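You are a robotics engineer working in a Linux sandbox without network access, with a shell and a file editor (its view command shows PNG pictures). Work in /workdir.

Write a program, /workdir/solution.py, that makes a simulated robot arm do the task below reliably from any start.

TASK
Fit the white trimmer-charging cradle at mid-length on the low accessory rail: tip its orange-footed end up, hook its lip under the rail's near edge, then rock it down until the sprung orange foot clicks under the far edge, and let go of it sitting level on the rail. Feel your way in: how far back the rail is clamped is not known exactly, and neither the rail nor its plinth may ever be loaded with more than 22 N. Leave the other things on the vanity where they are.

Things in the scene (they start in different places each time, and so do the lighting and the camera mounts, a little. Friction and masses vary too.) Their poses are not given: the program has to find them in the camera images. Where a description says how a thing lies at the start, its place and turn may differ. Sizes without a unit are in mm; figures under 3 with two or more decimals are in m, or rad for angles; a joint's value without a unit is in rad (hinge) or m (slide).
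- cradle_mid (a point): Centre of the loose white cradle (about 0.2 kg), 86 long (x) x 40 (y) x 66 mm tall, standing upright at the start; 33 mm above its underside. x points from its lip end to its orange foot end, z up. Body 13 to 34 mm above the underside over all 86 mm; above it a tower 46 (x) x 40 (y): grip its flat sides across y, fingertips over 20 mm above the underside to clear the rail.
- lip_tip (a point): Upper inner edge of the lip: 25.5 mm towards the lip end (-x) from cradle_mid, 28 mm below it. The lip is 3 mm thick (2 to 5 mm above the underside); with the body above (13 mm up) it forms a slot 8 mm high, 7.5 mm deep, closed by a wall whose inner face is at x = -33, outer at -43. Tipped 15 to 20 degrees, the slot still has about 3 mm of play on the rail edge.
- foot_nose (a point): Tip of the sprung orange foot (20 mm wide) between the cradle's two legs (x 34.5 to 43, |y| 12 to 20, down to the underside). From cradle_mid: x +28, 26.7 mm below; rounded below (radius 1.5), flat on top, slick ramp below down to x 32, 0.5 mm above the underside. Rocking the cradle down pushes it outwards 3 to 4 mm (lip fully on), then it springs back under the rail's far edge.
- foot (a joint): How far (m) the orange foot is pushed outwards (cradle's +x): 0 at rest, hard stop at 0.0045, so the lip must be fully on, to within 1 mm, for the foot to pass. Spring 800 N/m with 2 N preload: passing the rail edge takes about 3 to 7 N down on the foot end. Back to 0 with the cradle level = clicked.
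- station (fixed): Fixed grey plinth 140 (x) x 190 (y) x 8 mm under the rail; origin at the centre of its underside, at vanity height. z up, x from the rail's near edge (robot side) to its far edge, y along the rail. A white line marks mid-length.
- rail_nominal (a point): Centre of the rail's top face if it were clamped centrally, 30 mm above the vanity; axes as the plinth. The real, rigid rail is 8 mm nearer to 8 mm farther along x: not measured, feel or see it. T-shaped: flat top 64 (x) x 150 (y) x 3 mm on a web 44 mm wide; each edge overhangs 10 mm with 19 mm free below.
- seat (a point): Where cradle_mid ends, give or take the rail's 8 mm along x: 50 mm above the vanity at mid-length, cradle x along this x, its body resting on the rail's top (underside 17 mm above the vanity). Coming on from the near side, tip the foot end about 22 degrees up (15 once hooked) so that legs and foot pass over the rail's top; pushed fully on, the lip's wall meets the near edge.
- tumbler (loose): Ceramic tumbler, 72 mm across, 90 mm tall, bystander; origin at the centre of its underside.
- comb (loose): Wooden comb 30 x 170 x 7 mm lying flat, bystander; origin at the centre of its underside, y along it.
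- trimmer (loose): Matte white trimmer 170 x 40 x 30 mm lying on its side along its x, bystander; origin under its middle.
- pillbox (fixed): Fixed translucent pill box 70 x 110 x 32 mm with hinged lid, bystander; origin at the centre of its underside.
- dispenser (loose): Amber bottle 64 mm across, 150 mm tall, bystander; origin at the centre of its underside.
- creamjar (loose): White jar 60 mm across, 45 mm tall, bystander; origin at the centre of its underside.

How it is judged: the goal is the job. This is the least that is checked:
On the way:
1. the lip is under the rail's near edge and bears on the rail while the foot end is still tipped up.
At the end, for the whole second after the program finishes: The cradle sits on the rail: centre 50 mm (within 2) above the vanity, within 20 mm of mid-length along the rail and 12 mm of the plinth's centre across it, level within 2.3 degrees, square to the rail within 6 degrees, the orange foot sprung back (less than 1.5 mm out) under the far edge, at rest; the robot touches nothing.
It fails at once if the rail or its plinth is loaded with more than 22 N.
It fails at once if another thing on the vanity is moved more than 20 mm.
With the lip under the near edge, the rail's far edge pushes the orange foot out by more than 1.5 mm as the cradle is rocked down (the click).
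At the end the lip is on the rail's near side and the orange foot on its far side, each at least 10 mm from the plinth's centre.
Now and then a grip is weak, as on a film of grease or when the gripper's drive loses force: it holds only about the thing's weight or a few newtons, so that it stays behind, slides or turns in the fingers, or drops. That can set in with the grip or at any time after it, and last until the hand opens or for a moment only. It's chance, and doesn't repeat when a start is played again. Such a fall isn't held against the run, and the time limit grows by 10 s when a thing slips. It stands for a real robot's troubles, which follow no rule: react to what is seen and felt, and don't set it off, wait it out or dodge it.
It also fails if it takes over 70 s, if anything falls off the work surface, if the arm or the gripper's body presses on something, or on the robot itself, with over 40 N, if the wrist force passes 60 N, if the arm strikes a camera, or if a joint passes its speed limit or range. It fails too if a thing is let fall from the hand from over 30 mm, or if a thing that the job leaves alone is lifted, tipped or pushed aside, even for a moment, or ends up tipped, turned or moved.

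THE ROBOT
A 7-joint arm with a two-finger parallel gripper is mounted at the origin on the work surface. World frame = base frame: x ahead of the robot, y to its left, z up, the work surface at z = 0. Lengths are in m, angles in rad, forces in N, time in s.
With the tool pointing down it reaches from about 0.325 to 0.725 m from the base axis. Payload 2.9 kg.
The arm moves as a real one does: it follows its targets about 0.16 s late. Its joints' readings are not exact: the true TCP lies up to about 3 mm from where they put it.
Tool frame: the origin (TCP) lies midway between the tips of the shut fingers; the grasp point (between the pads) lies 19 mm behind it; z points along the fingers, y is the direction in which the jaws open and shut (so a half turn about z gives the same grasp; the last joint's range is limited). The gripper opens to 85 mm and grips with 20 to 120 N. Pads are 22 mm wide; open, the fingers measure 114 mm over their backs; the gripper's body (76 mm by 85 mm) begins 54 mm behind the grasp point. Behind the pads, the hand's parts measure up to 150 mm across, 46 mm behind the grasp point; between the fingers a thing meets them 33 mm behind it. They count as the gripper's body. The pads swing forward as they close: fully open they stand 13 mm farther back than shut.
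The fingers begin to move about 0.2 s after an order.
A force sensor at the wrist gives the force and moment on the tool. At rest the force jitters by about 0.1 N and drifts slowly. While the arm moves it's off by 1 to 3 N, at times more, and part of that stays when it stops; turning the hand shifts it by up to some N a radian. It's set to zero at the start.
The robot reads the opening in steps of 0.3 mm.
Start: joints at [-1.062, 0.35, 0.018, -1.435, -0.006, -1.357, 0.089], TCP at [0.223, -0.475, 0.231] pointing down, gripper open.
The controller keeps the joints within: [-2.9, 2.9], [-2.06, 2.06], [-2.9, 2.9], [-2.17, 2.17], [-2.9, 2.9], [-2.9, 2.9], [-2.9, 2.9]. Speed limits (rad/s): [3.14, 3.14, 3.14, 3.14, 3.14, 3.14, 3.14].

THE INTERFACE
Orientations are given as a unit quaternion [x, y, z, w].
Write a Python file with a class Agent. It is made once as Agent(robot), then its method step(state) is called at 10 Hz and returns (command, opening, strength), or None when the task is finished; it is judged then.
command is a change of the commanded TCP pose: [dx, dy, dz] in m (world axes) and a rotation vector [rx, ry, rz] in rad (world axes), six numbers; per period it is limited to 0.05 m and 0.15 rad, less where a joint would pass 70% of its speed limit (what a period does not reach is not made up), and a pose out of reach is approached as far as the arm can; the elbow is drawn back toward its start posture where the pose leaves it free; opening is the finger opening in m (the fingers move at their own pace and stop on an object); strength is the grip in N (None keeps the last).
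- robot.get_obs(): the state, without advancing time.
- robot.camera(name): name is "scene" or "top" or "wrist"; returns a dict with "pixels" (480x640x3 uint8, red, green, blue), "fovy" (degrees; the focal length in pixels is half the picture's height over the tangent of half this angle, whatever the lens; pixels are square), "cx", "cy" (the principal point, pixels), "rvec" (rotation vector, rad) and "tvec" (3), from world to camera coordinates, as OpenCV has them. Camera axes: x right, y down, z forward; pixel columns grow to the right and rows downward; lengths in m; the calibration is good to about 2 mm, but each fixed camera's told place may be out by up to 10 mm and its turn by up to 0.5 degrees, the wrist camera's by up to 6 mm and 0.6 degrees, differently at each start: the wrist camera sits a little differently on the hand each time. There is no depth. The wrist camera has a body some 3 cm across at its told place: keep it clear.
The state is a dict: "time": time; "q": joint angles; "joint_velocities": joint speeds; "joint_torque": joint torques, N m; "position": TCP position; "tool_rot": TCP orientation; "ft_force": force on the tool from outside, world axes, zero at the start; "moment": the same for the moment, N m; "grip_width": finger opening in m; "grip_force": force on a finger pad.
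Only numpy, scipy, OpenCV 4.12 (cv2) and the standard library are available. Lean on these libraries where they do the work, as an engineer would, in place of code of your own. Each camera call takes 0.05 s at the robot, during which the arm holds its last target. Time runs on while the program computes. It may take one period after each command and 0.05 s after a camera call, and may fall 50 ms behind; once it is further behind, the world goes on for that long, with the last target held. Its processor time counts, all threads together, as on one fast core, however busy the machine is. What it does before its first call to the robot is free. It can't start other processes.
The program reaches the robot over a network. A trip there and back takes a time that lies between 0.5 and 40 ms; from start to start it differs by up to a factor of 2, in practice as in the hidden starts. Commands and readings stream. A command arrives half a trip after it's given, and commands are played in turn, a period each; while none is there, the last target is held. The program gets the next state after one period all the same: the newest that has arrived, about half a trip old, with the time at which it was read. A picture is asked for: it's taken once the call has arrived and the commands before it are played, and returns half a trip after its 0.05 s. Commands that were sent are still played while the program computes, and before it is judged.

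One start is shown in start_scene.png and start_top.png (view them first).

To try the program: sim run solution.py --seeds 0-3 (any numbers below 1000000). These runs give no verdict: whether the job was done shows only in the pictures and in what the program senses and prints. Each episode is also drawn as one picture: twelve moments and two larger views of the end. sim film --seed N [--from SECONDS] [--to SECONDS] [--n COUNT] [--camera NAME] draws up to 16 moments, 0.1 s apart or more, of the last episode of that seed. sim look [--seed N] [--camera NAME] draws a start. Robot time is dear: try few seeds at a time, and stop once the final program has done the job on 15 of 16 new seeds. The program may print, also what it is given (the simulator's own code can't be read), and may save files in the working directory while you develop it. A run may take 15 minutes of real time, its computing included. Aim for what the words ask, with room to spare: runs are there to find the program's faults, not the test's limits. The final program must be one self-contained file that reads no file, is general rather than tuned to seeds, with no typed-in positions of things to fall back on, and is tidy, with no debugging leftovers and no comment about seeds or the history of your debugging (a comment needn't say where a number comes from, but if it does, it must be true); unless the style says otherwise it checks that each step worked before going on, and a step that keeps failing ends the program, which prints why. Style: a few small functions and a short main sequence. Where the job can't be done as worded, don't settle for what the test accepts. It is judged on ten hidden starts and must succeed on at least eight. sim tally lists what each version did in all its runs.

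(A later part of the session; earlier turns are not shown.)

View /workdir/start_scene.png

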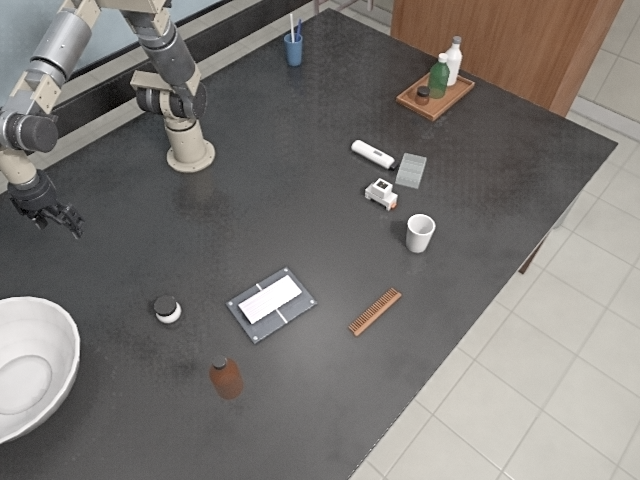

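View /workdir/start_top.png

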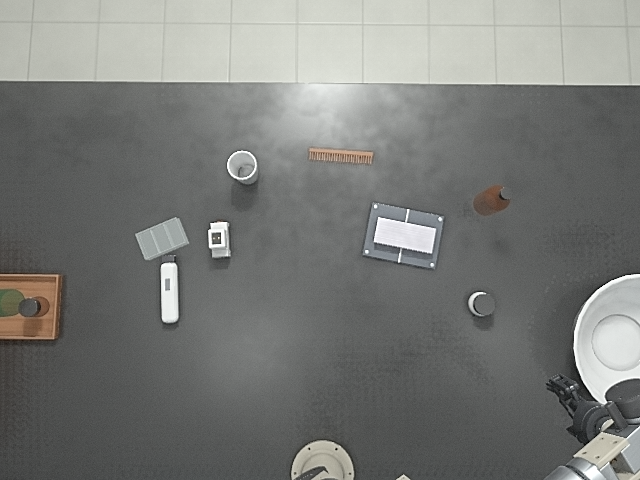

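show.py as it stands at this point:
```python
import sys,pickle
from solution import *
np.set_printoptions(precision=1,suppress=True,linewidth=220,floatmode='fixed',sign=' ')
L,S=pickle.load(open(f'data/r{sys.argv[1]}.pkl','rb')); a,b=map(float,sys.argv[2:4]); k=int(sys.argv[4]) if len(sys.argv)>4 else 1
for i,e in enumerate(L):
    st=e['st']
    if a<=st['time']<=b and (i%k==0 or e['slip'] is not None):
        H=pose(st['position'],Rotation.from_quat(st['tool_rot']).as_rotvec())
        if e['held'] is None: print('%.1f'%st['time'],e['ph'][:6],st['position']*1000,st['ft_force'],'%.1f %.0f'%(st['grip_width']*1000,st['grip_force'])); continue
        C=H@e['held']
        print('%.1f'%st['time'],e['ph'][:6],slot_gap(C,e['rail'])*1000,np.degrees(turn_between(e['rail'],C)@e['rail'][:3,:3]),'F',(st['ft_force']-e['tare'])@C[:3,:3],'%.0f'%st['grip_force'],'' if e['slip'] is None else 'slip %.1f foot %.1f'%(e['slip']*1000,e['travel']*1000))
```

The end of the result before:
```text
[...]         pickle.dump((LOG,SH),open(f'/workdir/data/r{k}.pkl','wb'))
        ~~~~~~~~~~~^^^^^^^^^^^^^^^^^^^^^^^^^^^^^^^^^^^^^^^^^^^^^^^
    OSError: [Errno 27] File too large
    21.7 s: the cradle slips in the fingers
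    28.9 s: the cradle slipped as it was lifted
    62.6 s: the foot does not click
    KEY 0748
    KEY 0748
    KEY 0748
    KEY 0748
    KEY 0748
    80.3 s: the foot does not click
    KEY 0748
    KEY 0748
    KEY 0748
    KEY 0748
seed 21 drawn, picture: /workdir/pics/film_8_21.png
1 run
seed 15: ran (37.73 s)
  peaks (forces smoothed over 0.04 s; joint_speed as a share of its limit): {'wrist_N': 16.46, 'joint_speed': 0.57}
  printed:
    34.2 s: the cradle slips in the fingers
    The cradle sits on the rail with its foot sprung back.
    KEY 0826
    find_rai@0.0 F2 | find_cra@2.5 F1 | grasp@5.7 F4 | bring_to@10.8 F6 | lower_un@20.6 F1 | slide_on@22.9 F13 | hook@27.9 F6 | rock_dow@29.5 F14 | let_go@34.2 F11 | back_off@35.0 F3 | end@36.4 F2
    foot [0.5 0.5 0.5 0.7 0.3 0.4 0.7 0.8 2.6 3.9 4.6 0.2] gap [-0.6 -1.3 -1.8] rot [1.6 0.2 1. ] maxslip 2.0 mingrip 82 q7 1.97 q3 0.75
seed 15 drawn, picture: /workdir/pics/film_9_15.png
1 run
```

```bash
cd /workdir; ls -la data; cat > rec.py <<'E'
import pickle
u=pickle._Unpickler(open('data/r0748.pkl','rb'))
try: r=u.load(); L,S=r
except Exception as e:
    st=[x for m in u.metastack for x in m]+u.stack
    L=st[0]; S=[x for x in st if isinstance(x,tuple) and len(x)==3 and isinstance(x[2],dict)]
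print(len(L),len(S)); pickle.dump((L,S[:40]),open('data/r21.pkl','wb'))
E
python3 rec.py; python3 show.py 21 18 66 3
```

View /workdir/pics/film_8_21.png

```text
total 145580
drwxr-xr-x 2 agent agent     4096 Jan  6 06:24 .
drwxr-xr-x 5 agent agent     4096 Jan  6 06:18 ..
-rw-r--r-- 1 agent agent  9342945 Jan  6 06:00 probe.pkl
-rw-r--r-- 1 agent agent 67108864 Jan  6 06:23 r0748.pkl
-rw-r--r-- 1 agent agent 21431340 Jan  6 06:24 r0826.pkl
-rw-r--r-- 1 agent agent 22368386 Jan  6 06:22 r1194.pkl
-rw-r--r-- 1 agent agent 23268288 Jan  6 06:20 r2953.pkl
-rw-r--r-- 1 agent agent  2766236 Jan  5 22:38 s_01603886.pkl
-rw-r--r-- 1 agent agent  2766236 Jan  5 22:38 s_02472953.pkl
840 72
18.2 bring_ [15.0  1.4 -9.3] [ -0.2 -22.0   0.0] F [-0.0 -0.0 -0.1] 38 
18.5 lower_ [15.8  1.5 -8.7] [ -0.2 -21.9   0.0] F [-0.1 -0.2 -0.1] 38 
18.8 lower_ [13.1  0.7 -8.2] [ -0.1 -22.1   0.0] F [ 0.5  0.1 -0.2] 38 
19.1 lower_ [13.6  1.0 -7.0] [ -0.2 -21.8   0.0] F [ 0.2 -0.1 -0.0] 38 
19.4 lower_ [13.7  1.0 -5.8] [ -0.2 -21.6   0.0] F [ 0.0  0.0  0.1] 38 
19.7 lower_ [13.7  1.0 -4.6] [ -0.2 -21.4   0.0] F [ 0.2 -0.3  0.1] 38 
20.0 lower_ [13.7  1.1 -3.3] [ -0.2 -21.2   0.0] F [ 0.2 -0.1 -0.1] 38 
20.3 lower_ [13.8  1.1 -2.1] [ -0.2 -21.1   0.0] F [ 0.0 -0.4  0.1] 38 
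20.6 lower_ [13.7  1.1 -0.9] [ -0.2 -20.9   0.0] F [-0.0 -0.3 -0.3] 38 
20.9 slide_ [ 13.3   0.9   0.1] [ -0.2 -20.7  -0.1] F [ 0.4 -0.2  1.6] 38 
21.2 slide_ [ 12.4   0.7   0.4] [ -0.2 -20.6  -0.1] F [ 0.2 -0.5  5.8] 38 
21.5 slide_ [ 11.9   0.5   0.5] [ -0.1 -20.4  -0.2] F [-0.1  0.0  5.1] 38 
21.7 let_go [672.2 -79.2  59.5] [-0.8  0.3  1.0] 39.5 38
21.8 let_go [672.5 -79.3  59.6] [-0.4  0.3 -0.5] 39.5 38
22.1 let_go [673.2 -79.8  60.1] [ 0.1 -0.2  0.2] 63.6 0
22.4 back_o [673.1 -79.5  60.1] [ 0.2 -0.0 -0.2] 65.9 0
22.8 back_o [671.4 -80.6  60.0] [ 0.3 -0.2 -0.4] 65.9 0
23.1 back_o [665.1 -80.6  81.9] [ 0.2 -0.5  0.8] 65.9 0
23.4 back_o [655.3 -74.8 106.0] [ 0.4  0.2 -0.0] 65.9 0
23.7 back_o [651.0 -72.2 115.6] [ 0.2  0.1  0.0] 65.9 0
24.0 grasp [648.1 -72.5 115.0] [ 0.3  0.0  0.7] 65.9 0
24.3 grasp [644.6 -74.2 121.1] [ 0.1  0.4  0.3] 65.9 0
24.6 grasp [642.1 -75.6 121.3] [-0.0 -0.1  0.2] 65.9 0
24.9 grasp [642.1 -77.2 119.4] [-0.0 -0.1  0.2] 65.9 0
25.2 grasp [642.7 -74.0 118.8] [ 0.3 -0.2 -0.1] 65.9 0
25.6 grasp [642.7 -71.7 115.9] [ 0.1 -0.2  0.3] 65.9 0
25.9 grasp [648.7 -70.0 100.7] [ 0.3 -0.0  0.3] 65.9 0
26.2 grasp [654.1 -74.0  76.2] [-0.4 -0.0  0.2] 65.9 0
26.5 grasp [658.7 -79.0  58.6] [ 0.2 -0.1 -0.2] 65.9 0
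26.8 grasp [660.3 -78.7  54.7] [ 0.1 -0.0  0.1] 65.9 0
27.1 grasp [660.5 -76.7  54.4] [-0.1  0.0  0.1] 65.9 0
27.4 grasp [660.5 -76.0  54.2] [ 0.0 -0.3  0.0] 41.6 0
27.7 bring_ [24.2  0.6 -0.4] [  0.1 -16.0  -0.1] F [-0.0 -0.5  3.2] 82 
28.1 bring_ [24.4  0.7 -0.4] [  0.1 -16.0  -0.0] F [ 0.3 -0.3  0.5] 36 
28.4 bring_ [ 22.4   0.3 -10.5] [  0.1 -15.8  -0.1] F [-0.1 -0.2  0.1] 87 
28.7 bring_ [ 19.2  -0.5 -19.0] [  0.2 -16.0  -0.1] F [-0.1 -0.4 -0.2] 87 
28.9 let_go [ 24.2  -1.9 -17.5] [  1.2 -12.2   0.2] F [ 0.0  0.0  0.0] 87 slip 7.6 foot 0.0
29.1 let_go [ 24.2  -1.9 -17.6] [  1.2 -12.2   0.2] F [-0.1  0.5  0.1] 87 
29.4 let_go [ 23.4  -2.3 -18.2] [  1.1 -12.2   0.3] F [-0.1  0.1  0.2] 87 
29.6 let_go [ 22.3  -2.7 -18.6] [  1.2 -12.2   0.3] F [ 0.4  0.1  0.2] 87 
29.9 let_go [ 23.8  -1.4 -14.9] [  1.1 -11.8   0.2] F [-0.1  0.5  0.2] 87 
30.2 let_go [ 24.0  -1.3 -13.0] [  1.1 -11.6   0.2] F [-0.2  0.4  0.1] 87 
30.6 let_go [ 24.0  -1.1 -11.7] [  1.1 -11.4   0.2] F [-0.0  0.2  0.4] 87 
30.9 let_go [ 24.1  -1.1 -10.5] [  1.1 -11.2   0.2] F [-0.1  0.1  0.1] 87 
31.1 let_go [24.1 -1.1 -9.2] [  1.1 -11.0   0.2] F [ 0.1  0.2  0.3] 87 
31.4 let_go [24.2 -1.2 -7.9] [  1.1 -10.8   0.2] F [-0.3  0.3  0.1] 87 
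31.8 let_go [24.2 -1.2 -6.6] [  1.1 -10.7   0.2] F [-0.2  0.0  0.4] 87 
32.0 let_go [24.2 -1.2 -5.3] [  1.1 -10.5   0.2] F [-0.4  0.1  0.4] 87 
32.4 let_go [665.2 -76.2  62.4] [-0.5 -0.0  1.7] 38.6 87
32.6 let_go [664.9 -76.1  61.7] [ 0.2  0.0  0.2] 65.9 0
33.0 back_o [664.9 -76.0  61.7] [ 0.1  0.1  0.4] 65.9 0
33.3 back_o [661.8 -76.1  65.2] [-0.1  0.1 -0.3] 65.9 0
33.6 back_o [656.3 -75.8  91.7] [ 0.3 -0.2  0.1] 65.9 0
33.9 back_o [652.3 -73.4 114.8] [-0.1  0.0  0.7] 65.9 0
34.2 grasp [650.9 -72.5 119.8] [ 0.1  0.1  0.0] 65.9 0
34.5 grasp [651.2 -71.5 122.0] [ 0.2 -0.2  0.1] 65.9 0
34.8 grasp [644.4 -69.7 119.1] [ 0.2 -0.1  0.0] 65.9 0
35.1 grasp [643.6 -66.3 118.4] [-0.2 -0.2  0.0] 65.9 0
35.4 grasp [643.1 -69.8 118.4] [ 0.0 -0.1  0.0] 65.9 0
35.8 grasp [644.3 -72.0 118.6] [-0.2  0.1  0.2] 65.9 0
36.1 grasp [648.3 -73.0 101.8] [-0.0 -0.9 -0.1] 65.9 0
36.4 grasp [654.6 -74.7  76.9] [-0.4  0.1  0.4] 65.9 0
36.7 grasp [659.2 -76.1  59.1] [-0.0 -0.1  0.0] 65.9 0
37.0 grasp [660.2 -76.7  55.0] [ 0.2 -0.0  0.3] 65.9 0
37.3 grasp [660.1 -77.2  54.7] [ 0.0 -0.2  0.1] 56.7 0
37.6 grasp [660.4 -77.5  55.1] [-0.6  0.3  4.6] 38.6 82
38.0 bring_ [24.6  1.8 -0.2] [  0.2 -16.0   1.5] F [ 1.9 -0.1  5.8] 82 
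38.3 bring_ [26.7  2.1 -3.7] [  0.1 -15.4   1.4] F [-0.5  0.1 -0.5] 81 
38.6 bring_ [ 20.1   1.8 -17.2] [  0.2 -15.9   1.4] F [-0.1  0.4  0.6] 81 
38.9 bring_ [ 19.3   2.1 -19.2] [  0.2 -16.0   1.4] F [ 0.0  0.0  0.0] 81 slip 0.2 foot 1.3
39.2 bring_ [ 15.2   3.3 -22.6] [  0.3 -17.2   0.9] F [ 0.6  0.2  0.1] 81 
39.5 bring_ [ 13.6   3.0 -28.5] [  0.0 -20.7   0.0] F [-0.1 -0.1  0.1] 81 
39.9 bring_ [ 13.6  -1.9 -30.4] [  0.3 -22.2   0.2] F [-0.0  0.1  0.1] 81 slip 0.5 foot 1.0
40.2 bring_ [ 12.8   0.7 -30.2] [  0.3 -22.3  -0.0] F [ 0.0 -0.2 -0.1] 81 
40.5 bring_ [ 14.2   1.1 -24.8] [  0.2 -22.2  -0.0] F [-0.0  0.3 -0.3] 81 
40.8 bring_ [ 14.7   0.9 -14.9] [  0.0 -22.0  -0.0] F [-0.1 -0.1  0.1] 81 
41.1 bring_ [14.1  0.7 -9.8] [ -0.0 -22.0  -0.0] F [-0.1  0.2  0.1] 81 
41.3 bring_ [13.9  0.7 -9.3] [ -0.2 -22.0   0.1] F [ 0.0  0.1  0.3] 81 slip 0.1 foot 1.1
41.5 bring_ [13.8  0.8 -9.2] [ -0.2 -22.0   0.1] F [ 0.0  0.2  0.2] 81 
41.8 lower_ [13.8  0.9 -9.2] [ -0.2 -22.0   0.0] F [-0.1 -0.0 -0.0] 81 
42.1 lower_ [13.1  0.7 -8.3] [ -0.2 -22.0   0.1] F [ 0.0 -0.1  0.1] 81 
42.4 lower_ [13.3  1.0 -7.2] [ -0.3 -21.9   0.1] F [-0.2  0.1  0.0] 81 
42.7 lower_ [13.7  1.2 -5.8] [ -0.2 -21.6   0.0] F [ 0.2 -0.4 -0.1] 81 
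43.0 lower_ [13.9  0.9 -4.5] [ -0.2 -21.4   0.0] F [-0.1 -0.2  0.0] 81 
43.3 lower_ [14.0  0.8 -3.2] [ -0.2 -21.2   0.0] F [-0.2 -0.4  0.1] 81 
43.6 lower_ [14.0  0.7 -2.0] [ -0.2 -21.0   0.0] F [-0.0  0.1 -0.2] 81 
43.9 lower_ [14.0  0.7 -0.7] [ -0.2 -20.8   0.0] F [-0.1 -0.1 -0.2] 81 
44.2 slide_ [13.5  0.7 -0.1] [ -0.2 -20.7   0.5] F [-0.9 -0.3  5.5] 82 
44.5 slide_ [13.0  0.6 -0.0] [ -0.2 -20.5   0.4] F [-1.3 -0.6  7.3] 82 
44.8 slide_ [12.3  0.3 -0.2] [ -0.2 -20.3   0.2] F [-0.9 -0.2  4.6] 82 
44.9 slide_ [12.3  0.2 -0.3] [ -0.0 -20.0   0.1] F [-0.7 -0.2  3.2] 82 slip 0.3 foot 1.2
45.2 slide_ [11.6  0.3 -0.4] [ -0.0 -19.9  -0.0] F [-0.1 -0.3  0.4] 82 
45.5 slide_ [10.3  0.7 -0.5] [ -0.0 -19.7  -0.1] F [-0.2 -0.0 -0.3] 81 
45.8 slide_ [ 8.9  1.0 -0.3] [ -0.3 -19.7  -0.1] F [-0.2 -0.1  0.9] 81 slip 0.3 foot 1.1
46.2 slide_ [ 7.6  0.9 -0.2] [ -0.3 -19.5  -0.1] F [-0.5 -0.1  3.1] 81 
46.5 slide_ [ 6.6  0.8 -0.2] [ -0.3 -19.3  -0.1] F [-0.8 -0.2  3.8] 81 
46.7 slide_ [ 6.1  0.8 -0.2] [ -0.2 -19.0  -0.1] F [-0.7 -0.0  3.2] 81 slip 0.2 foot 1.2
46.8 slide_ [ 5.6  0.9 -0.3] [ -0.2 -19.0  -0.2] F [-0.7 -0.2  2.8] 81 
47.1 slide_ [ 4.8  0.9 -0.3] [ -0.2 -18.8  -0.2] F [-0.5 -0.1  1.8] 82 
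47.4 slide_ [ 3.7  0.9 -0.3] [ -0.2 -18.6  -0.2] F [-0.6 -0.1  1.2] 82 
47.5 slide_ [ 3.1  1.1 -0.4] [ -0.2 -18.6  -0.1] F [-0.3 -0.1  1.2] 82 slip 0.1 foot 1.2
47.8 slide_ [ 2.3  1.2 -0.4] [ -0.3 -18.5  -0.0] F [-0.4 -0.2  1.3] 82 
48.1 slide_ [ 1.7  1.2 -0.3] [ -0.3 -18.3  -0.1] F [-1.9 -0.4  2.8] 81 
48.4 slide_ [ 1.8  1.3 -0.2] [ -0.3 -17.6  -0.2] F [-4.4 -0.3  4.4] 82 slip 0.6 foot 1.4
48.8 hook [ 1.8  1.2 -0.2] [ -0.3 -17.4  -0.2] F [-4.9 -0.4  3.7] 82 
49.1 hook [ 1.9  1.3 -0.4] [ -0.3 -17.1  -0.3] F [-4.6 -0.3 -0.5] 81 
49.4 hook [ 1.8  1.4 -1.7] [ -0.3 -16.8  -0.3] F [-6.0 -0.1 -1.3] 81 
49.6 hook [ 1.7  1.5 -2.1] [ -0.4 -16.8  -0.3] F [-5.4 -0.1 -1.3] 81 slip 0.2 foot 1.3
49.8 hook [ 1.7  1.5 -2.5] [ -0.4 -16.6  -0.3] F [-5.6 -0.2 -1.1] 81 
50.1 hook [ 1.7  1.6 -3.1] [ -0.4 -16.4  -0.3] F [-5.4 -0.0 -2.3] 81 
50.4 rock_d [ 1.8  1.5 -3.3] [ -0.4 -16.0  -0.3] F [-5.0  0.4 -5.6] 81 
50.7 rock_d [ 1.6  1.6 -3.2] [ -0.4 -15.5  -0.2] F [-6.6  0.2 -0.7] 81 
50.8 rock_d [ 1.7  1.6 -3.2] [ -0.5 -15.1  -0.3] F [-6.7  0.3  0.5] 81 slip 0.3 foot 1.3
51.0 rock_d [ 1.7  1.6 -3.0] [ -0.5 -14.5  -0.2] F [-6.7  0.3  1.0] 82 
51.4 rock_d [ 1.7  1.7 -2.8] [ -0.5 -13.6  -0.2] F [-6.3  0.4  1.0] 82 
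51.5 rock_d [ 1.7  1.8 -2.6] [ -0.7 -13.2  -0.3] F [-6.2  0.2  0.9] 82 slip 0.2 foot 1.4
51.7 rock_d [ 1.7  1.8 -2.5] [ -0.7 -12.5  -0.2] F [-5.7  0.2  0.9] 82 
52.0 rock_d [ 1.7  1.9 -2.2] [ -0.7 -11.6  -0.3] F [-5.3  0.2  1.0] 82 
52.1 rock_d [ 1.7  1.9 -2.1] [ -0.7 -11.2  -0.2] F [-5.1  0.2  0.8] 82 slip 0.1 foot 1.5
52.4 rock_d [ 1.7  2.0 -2.0] [ -0.7 -10.5  -0.2] F [-5.0  0.1  0.8] 82 
52.7 rock_d [ 1.8  2.1 -1.3] [-0.7 -9.5 -0.2] F [-3.6 -0.3  0.9] 82 
52.8 rock_d [ 1.7  2.3 -0.9] [-0.9 -9.3 -0.2] F [-2.7 -0.1  0.7] 82 slip 0.3 foot 1.5
53.1 rock_d [ 1.8  2.2 -0.3] [-0.8 -8.5 -0.2] F [-0.4 -0.2  0.4] 81 
53.4 rock_d [ 1.8  2.2 -0.2] [-0.8 -7.5 -0.3] F [-0.5 -0.5  4.2] 82 
53.5 rock_d [ 1.6  1.7 -0.2] [-0.4 -7.2 -0.3] F [-0.5 -0.5  5.6] 82 slip 0.4 foot 2.6
53.8 rock_d [ 1.6  1.7 -0.1] [-0.3 -6.4 -0.2] F [-1.5 -0.8  8.1] 82 
54.1 rock_d [ 1.4  1.7 -0.1] [-0.3 -5.3 -0.2] F [-0.6 -0.2  6.7] 82 
54.2 rock_d [ 1.7  2.0  0.0] [-0.6 -4.8 -0.2] F [-0.7 -0.3  6.5] 82 slip 0.5 foot 4.1
54.4 rock_d [ 1.6  2.0  0.0] [-0.6 -4.0 -0.2] F [-0.4 -0.5  7.0] 82 
54.7 rock_d [ 1.5  2.0  0.0] [-0.6 -2.9 -0.2] F [-1.3 -0.3  7.0] 82 
54.8 rock_d [ 1.6  1.9  0.0] [-0.6 -2.5 -0.2] F [-1.4 -0.2  7.2] 82 slip 0.1 foot 4.2
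55.1 rock_d [ 1.5  1.9  0.0] [-0.6 -1.7 -0.2] F [-1.6 -0.3  7.1] 82 
55.4 rock_d [ 1.5  1.9  0.1] [-0.7 -0.8 -0.2] F [-1.8 -0.3  7.1] 82 
55.5 rock_d [ 1.5  2.0  0.0] [-0.7 -0.4 -0.1] F [-2.0 -0.3  6.8] 82 slip 0.1 foot 1.7
55.8 rock_d [ 1.5  2.0  0.0] [-0.7  0.1 -0.1] F [-2.7  0.0  7.1] 82 
56.1 rock_d [ 1.5  1.9 -0.0] [-0.8  0.6 -0.0] F [-3.0 -0.3  6.8] 82 
56.2 rock_d [ 1.5  2.1 -0.1] [-0.9  0.7  0.0] F [-2.9 -0.3  6.6] 82 slip 0.1 foot 1.6
56.5 rock_d [ 1.5  2.1 -0.1] [-0.9  0.9  0.0] F [-3.6 -0.4  6.9] 82 
56.8 rock_d [ 1.6  2.0 -0.2] [-0.9  1.1  0.0] F [-4.1 -0.5  6.6] 82 
56.9 rock_d [ 1.6  2.1 -0.1] [-0.9  1.1  0.0] F [-4.2 -0.4  6.7] 82 slip 0.1 foot 1.7
57.1 rock_d [ 1.6  2.1 -0.2] [-0.9  1.1 -0.0] F [-4.8 -0.4  6.7] 82 
57.5 rock_d [ 1.6  2.1 -0.2] [-0.9  1.2 -0.1] F [-5.0  0.2  6.4] 82 
57.5 rock_d [ 1.5  1.9 -0.2] [-0.8  1.2 -0.1] F [-4.9  0.6  6.3] 82 slip 0.2 foot 1.8
57.8 rock_d [ 1.5  1.9 -0.3] [-0.8  1.2 -0.1] F [-4.6  1.2  5.6] 82 
58.1 rock_d [ 1.6  2.0 -0.3] [-0.8  1.3 -0.2] F [-3.6  1.6  5.2] 82 
58.2 rock_d [ 1.4  2.2 -0.4] [-0.9  1.1 -0.2] F [-3.4  1.5  5.3] 82 slip 0.3 foot 1.7
58.5 rock_d [ 1.4  2.3 -0.4] [-0.9  1.2 -0.2] F [-3.1  1.4  5.5] 82 
58.8 rock_d [ 1.4  2.4 -0.5] [-0.9  1.3 -0.2] F [-3.3  1.0  6.5] 82 
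58.9 rock_d [ 1.3  2.0 -0.5] [-0.6  1.2 -0.3] F [-3.3  1.0  6.7] 82 slip 0.3 foot 1.6
59.2 rock_d [ 1.3  2.0 -0.6] [-0.7  1.3 -0.3] F [-3.1  0.7  6.9] 82 
59.5 rock_d [ 1.4  2.0 -0.6] [-0.7  1.3 -0.3] F [-2.9  0.5  6.9] 82 
59.6 rock_d [ 1.5  2.2 -0.6] [-0.8  1.4 -0.2] F [-2.9  0.4  7.0] 82 slip 0.2 foot 1.7
59.9 rock_d [ 1.5  2.2 -0.7] [-0.8  1.5 -0.2] F [-2.5  0.1  6.8] 82 
60.2 rock_d [ 1.5  2.1 -0.7] [-0.8  1.5 -0.2] F [-2.0 -0.4  6.7] 82 
60.3 rock_d [ 1.6  2.1 -0.6] [-0.8  1.5 -0.3] F [-2.0 -0.6  6.4] 82 slip 0.1 foot 1.8
60.5 rock_d [ 1.5  2.1 -0.7] [-0.7  1.5 -0.3] F [-2.0 -0.5  6.3] 82 
60.8 rock_d [ 1.6  2.1 -0.7] [-0.7  1.6 -0.3] F [-2.4 -0.5  6.3] 82 
60.9 rock_d [ 1.5  2.1 -0.7] [-0.7  1.5 -0.3] F [-2.4 -0.5  6.1] 82 slip 0.1 foot 1.7
61.2 rock_d [ 1.5  2.1 -0.7] [-0.7  1.5 -0.3] F [-2.7 -0.6  6.1] 82 
61.5 rock_d [ 1.4  2.1 -0.7] [-0.7  1.5 -0.3] F [-3.0 -0.4  6.0] 82 
61.6 rock_d [ 1.6  2.2 -0.7] [-0.9  1.6 -0.3] F [-2.9 -0.5  5.9] 82 slip 0.3 foot 1.8
61.9 rock_d [ 1.6  2.2 -0.7] [-0.9  1.6 -0.2] F [-2.9 -0.6  6.0] 82 
62.2 rock_d [ 1.6  2.2 -0.7] [-0.9  1.6 -0.2] F [-2.9 -0.5  6.0] 82 
62.3 rock_d [ 1.6  2.2 -0.7] [-0.8  1.7 -0.3] F [-4.1 -0.7  6.7] 82 slip 0.1 foot 1.8
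62.6 let_go [690.7 -85.2  53.7] [-5.3  0.5  5.8] 38.6 82
62.9 let_go [693.8 -85.2  53.4] [ 0.5  0.5  0.9] 48.4 0
63.2 let_go [692.8 -85.1  52.6] [ 0.2 -0.3 -0.2] 65.9 0
63.5 back_o [692.4 -85.0  52.8] [ 0.3 -0.3 -0.0] 65.9 0
63.9 back_o [690.0 -85.7  67.1] [ 0.1 -0.2  0.4] 65.9 0
64.2 back_o [692.4 -84.6  93.9] [ 0.3  0.0  0.9] 65.9 0
64.5 back_o [693.2 -83.9 110.4] [ 0.5 -0.1  0.8] 65.9 0
64.8 grasp [693.1 -84.7 112.4] [ 0.3 -0.1 -0.0] 65.9 0
65.0 grasp [692.8 -87.2 118.9] [-0.1 -0.3  0.5] 65.9 0
65.3 grasp [690.6 -87.4 119.4] [ 0.3 -0.3  0.1] 65.9 0
65.7 grasp [690.4 -86.9 118.7] [ 0.2  0.0  0.5] 65.9 0
```

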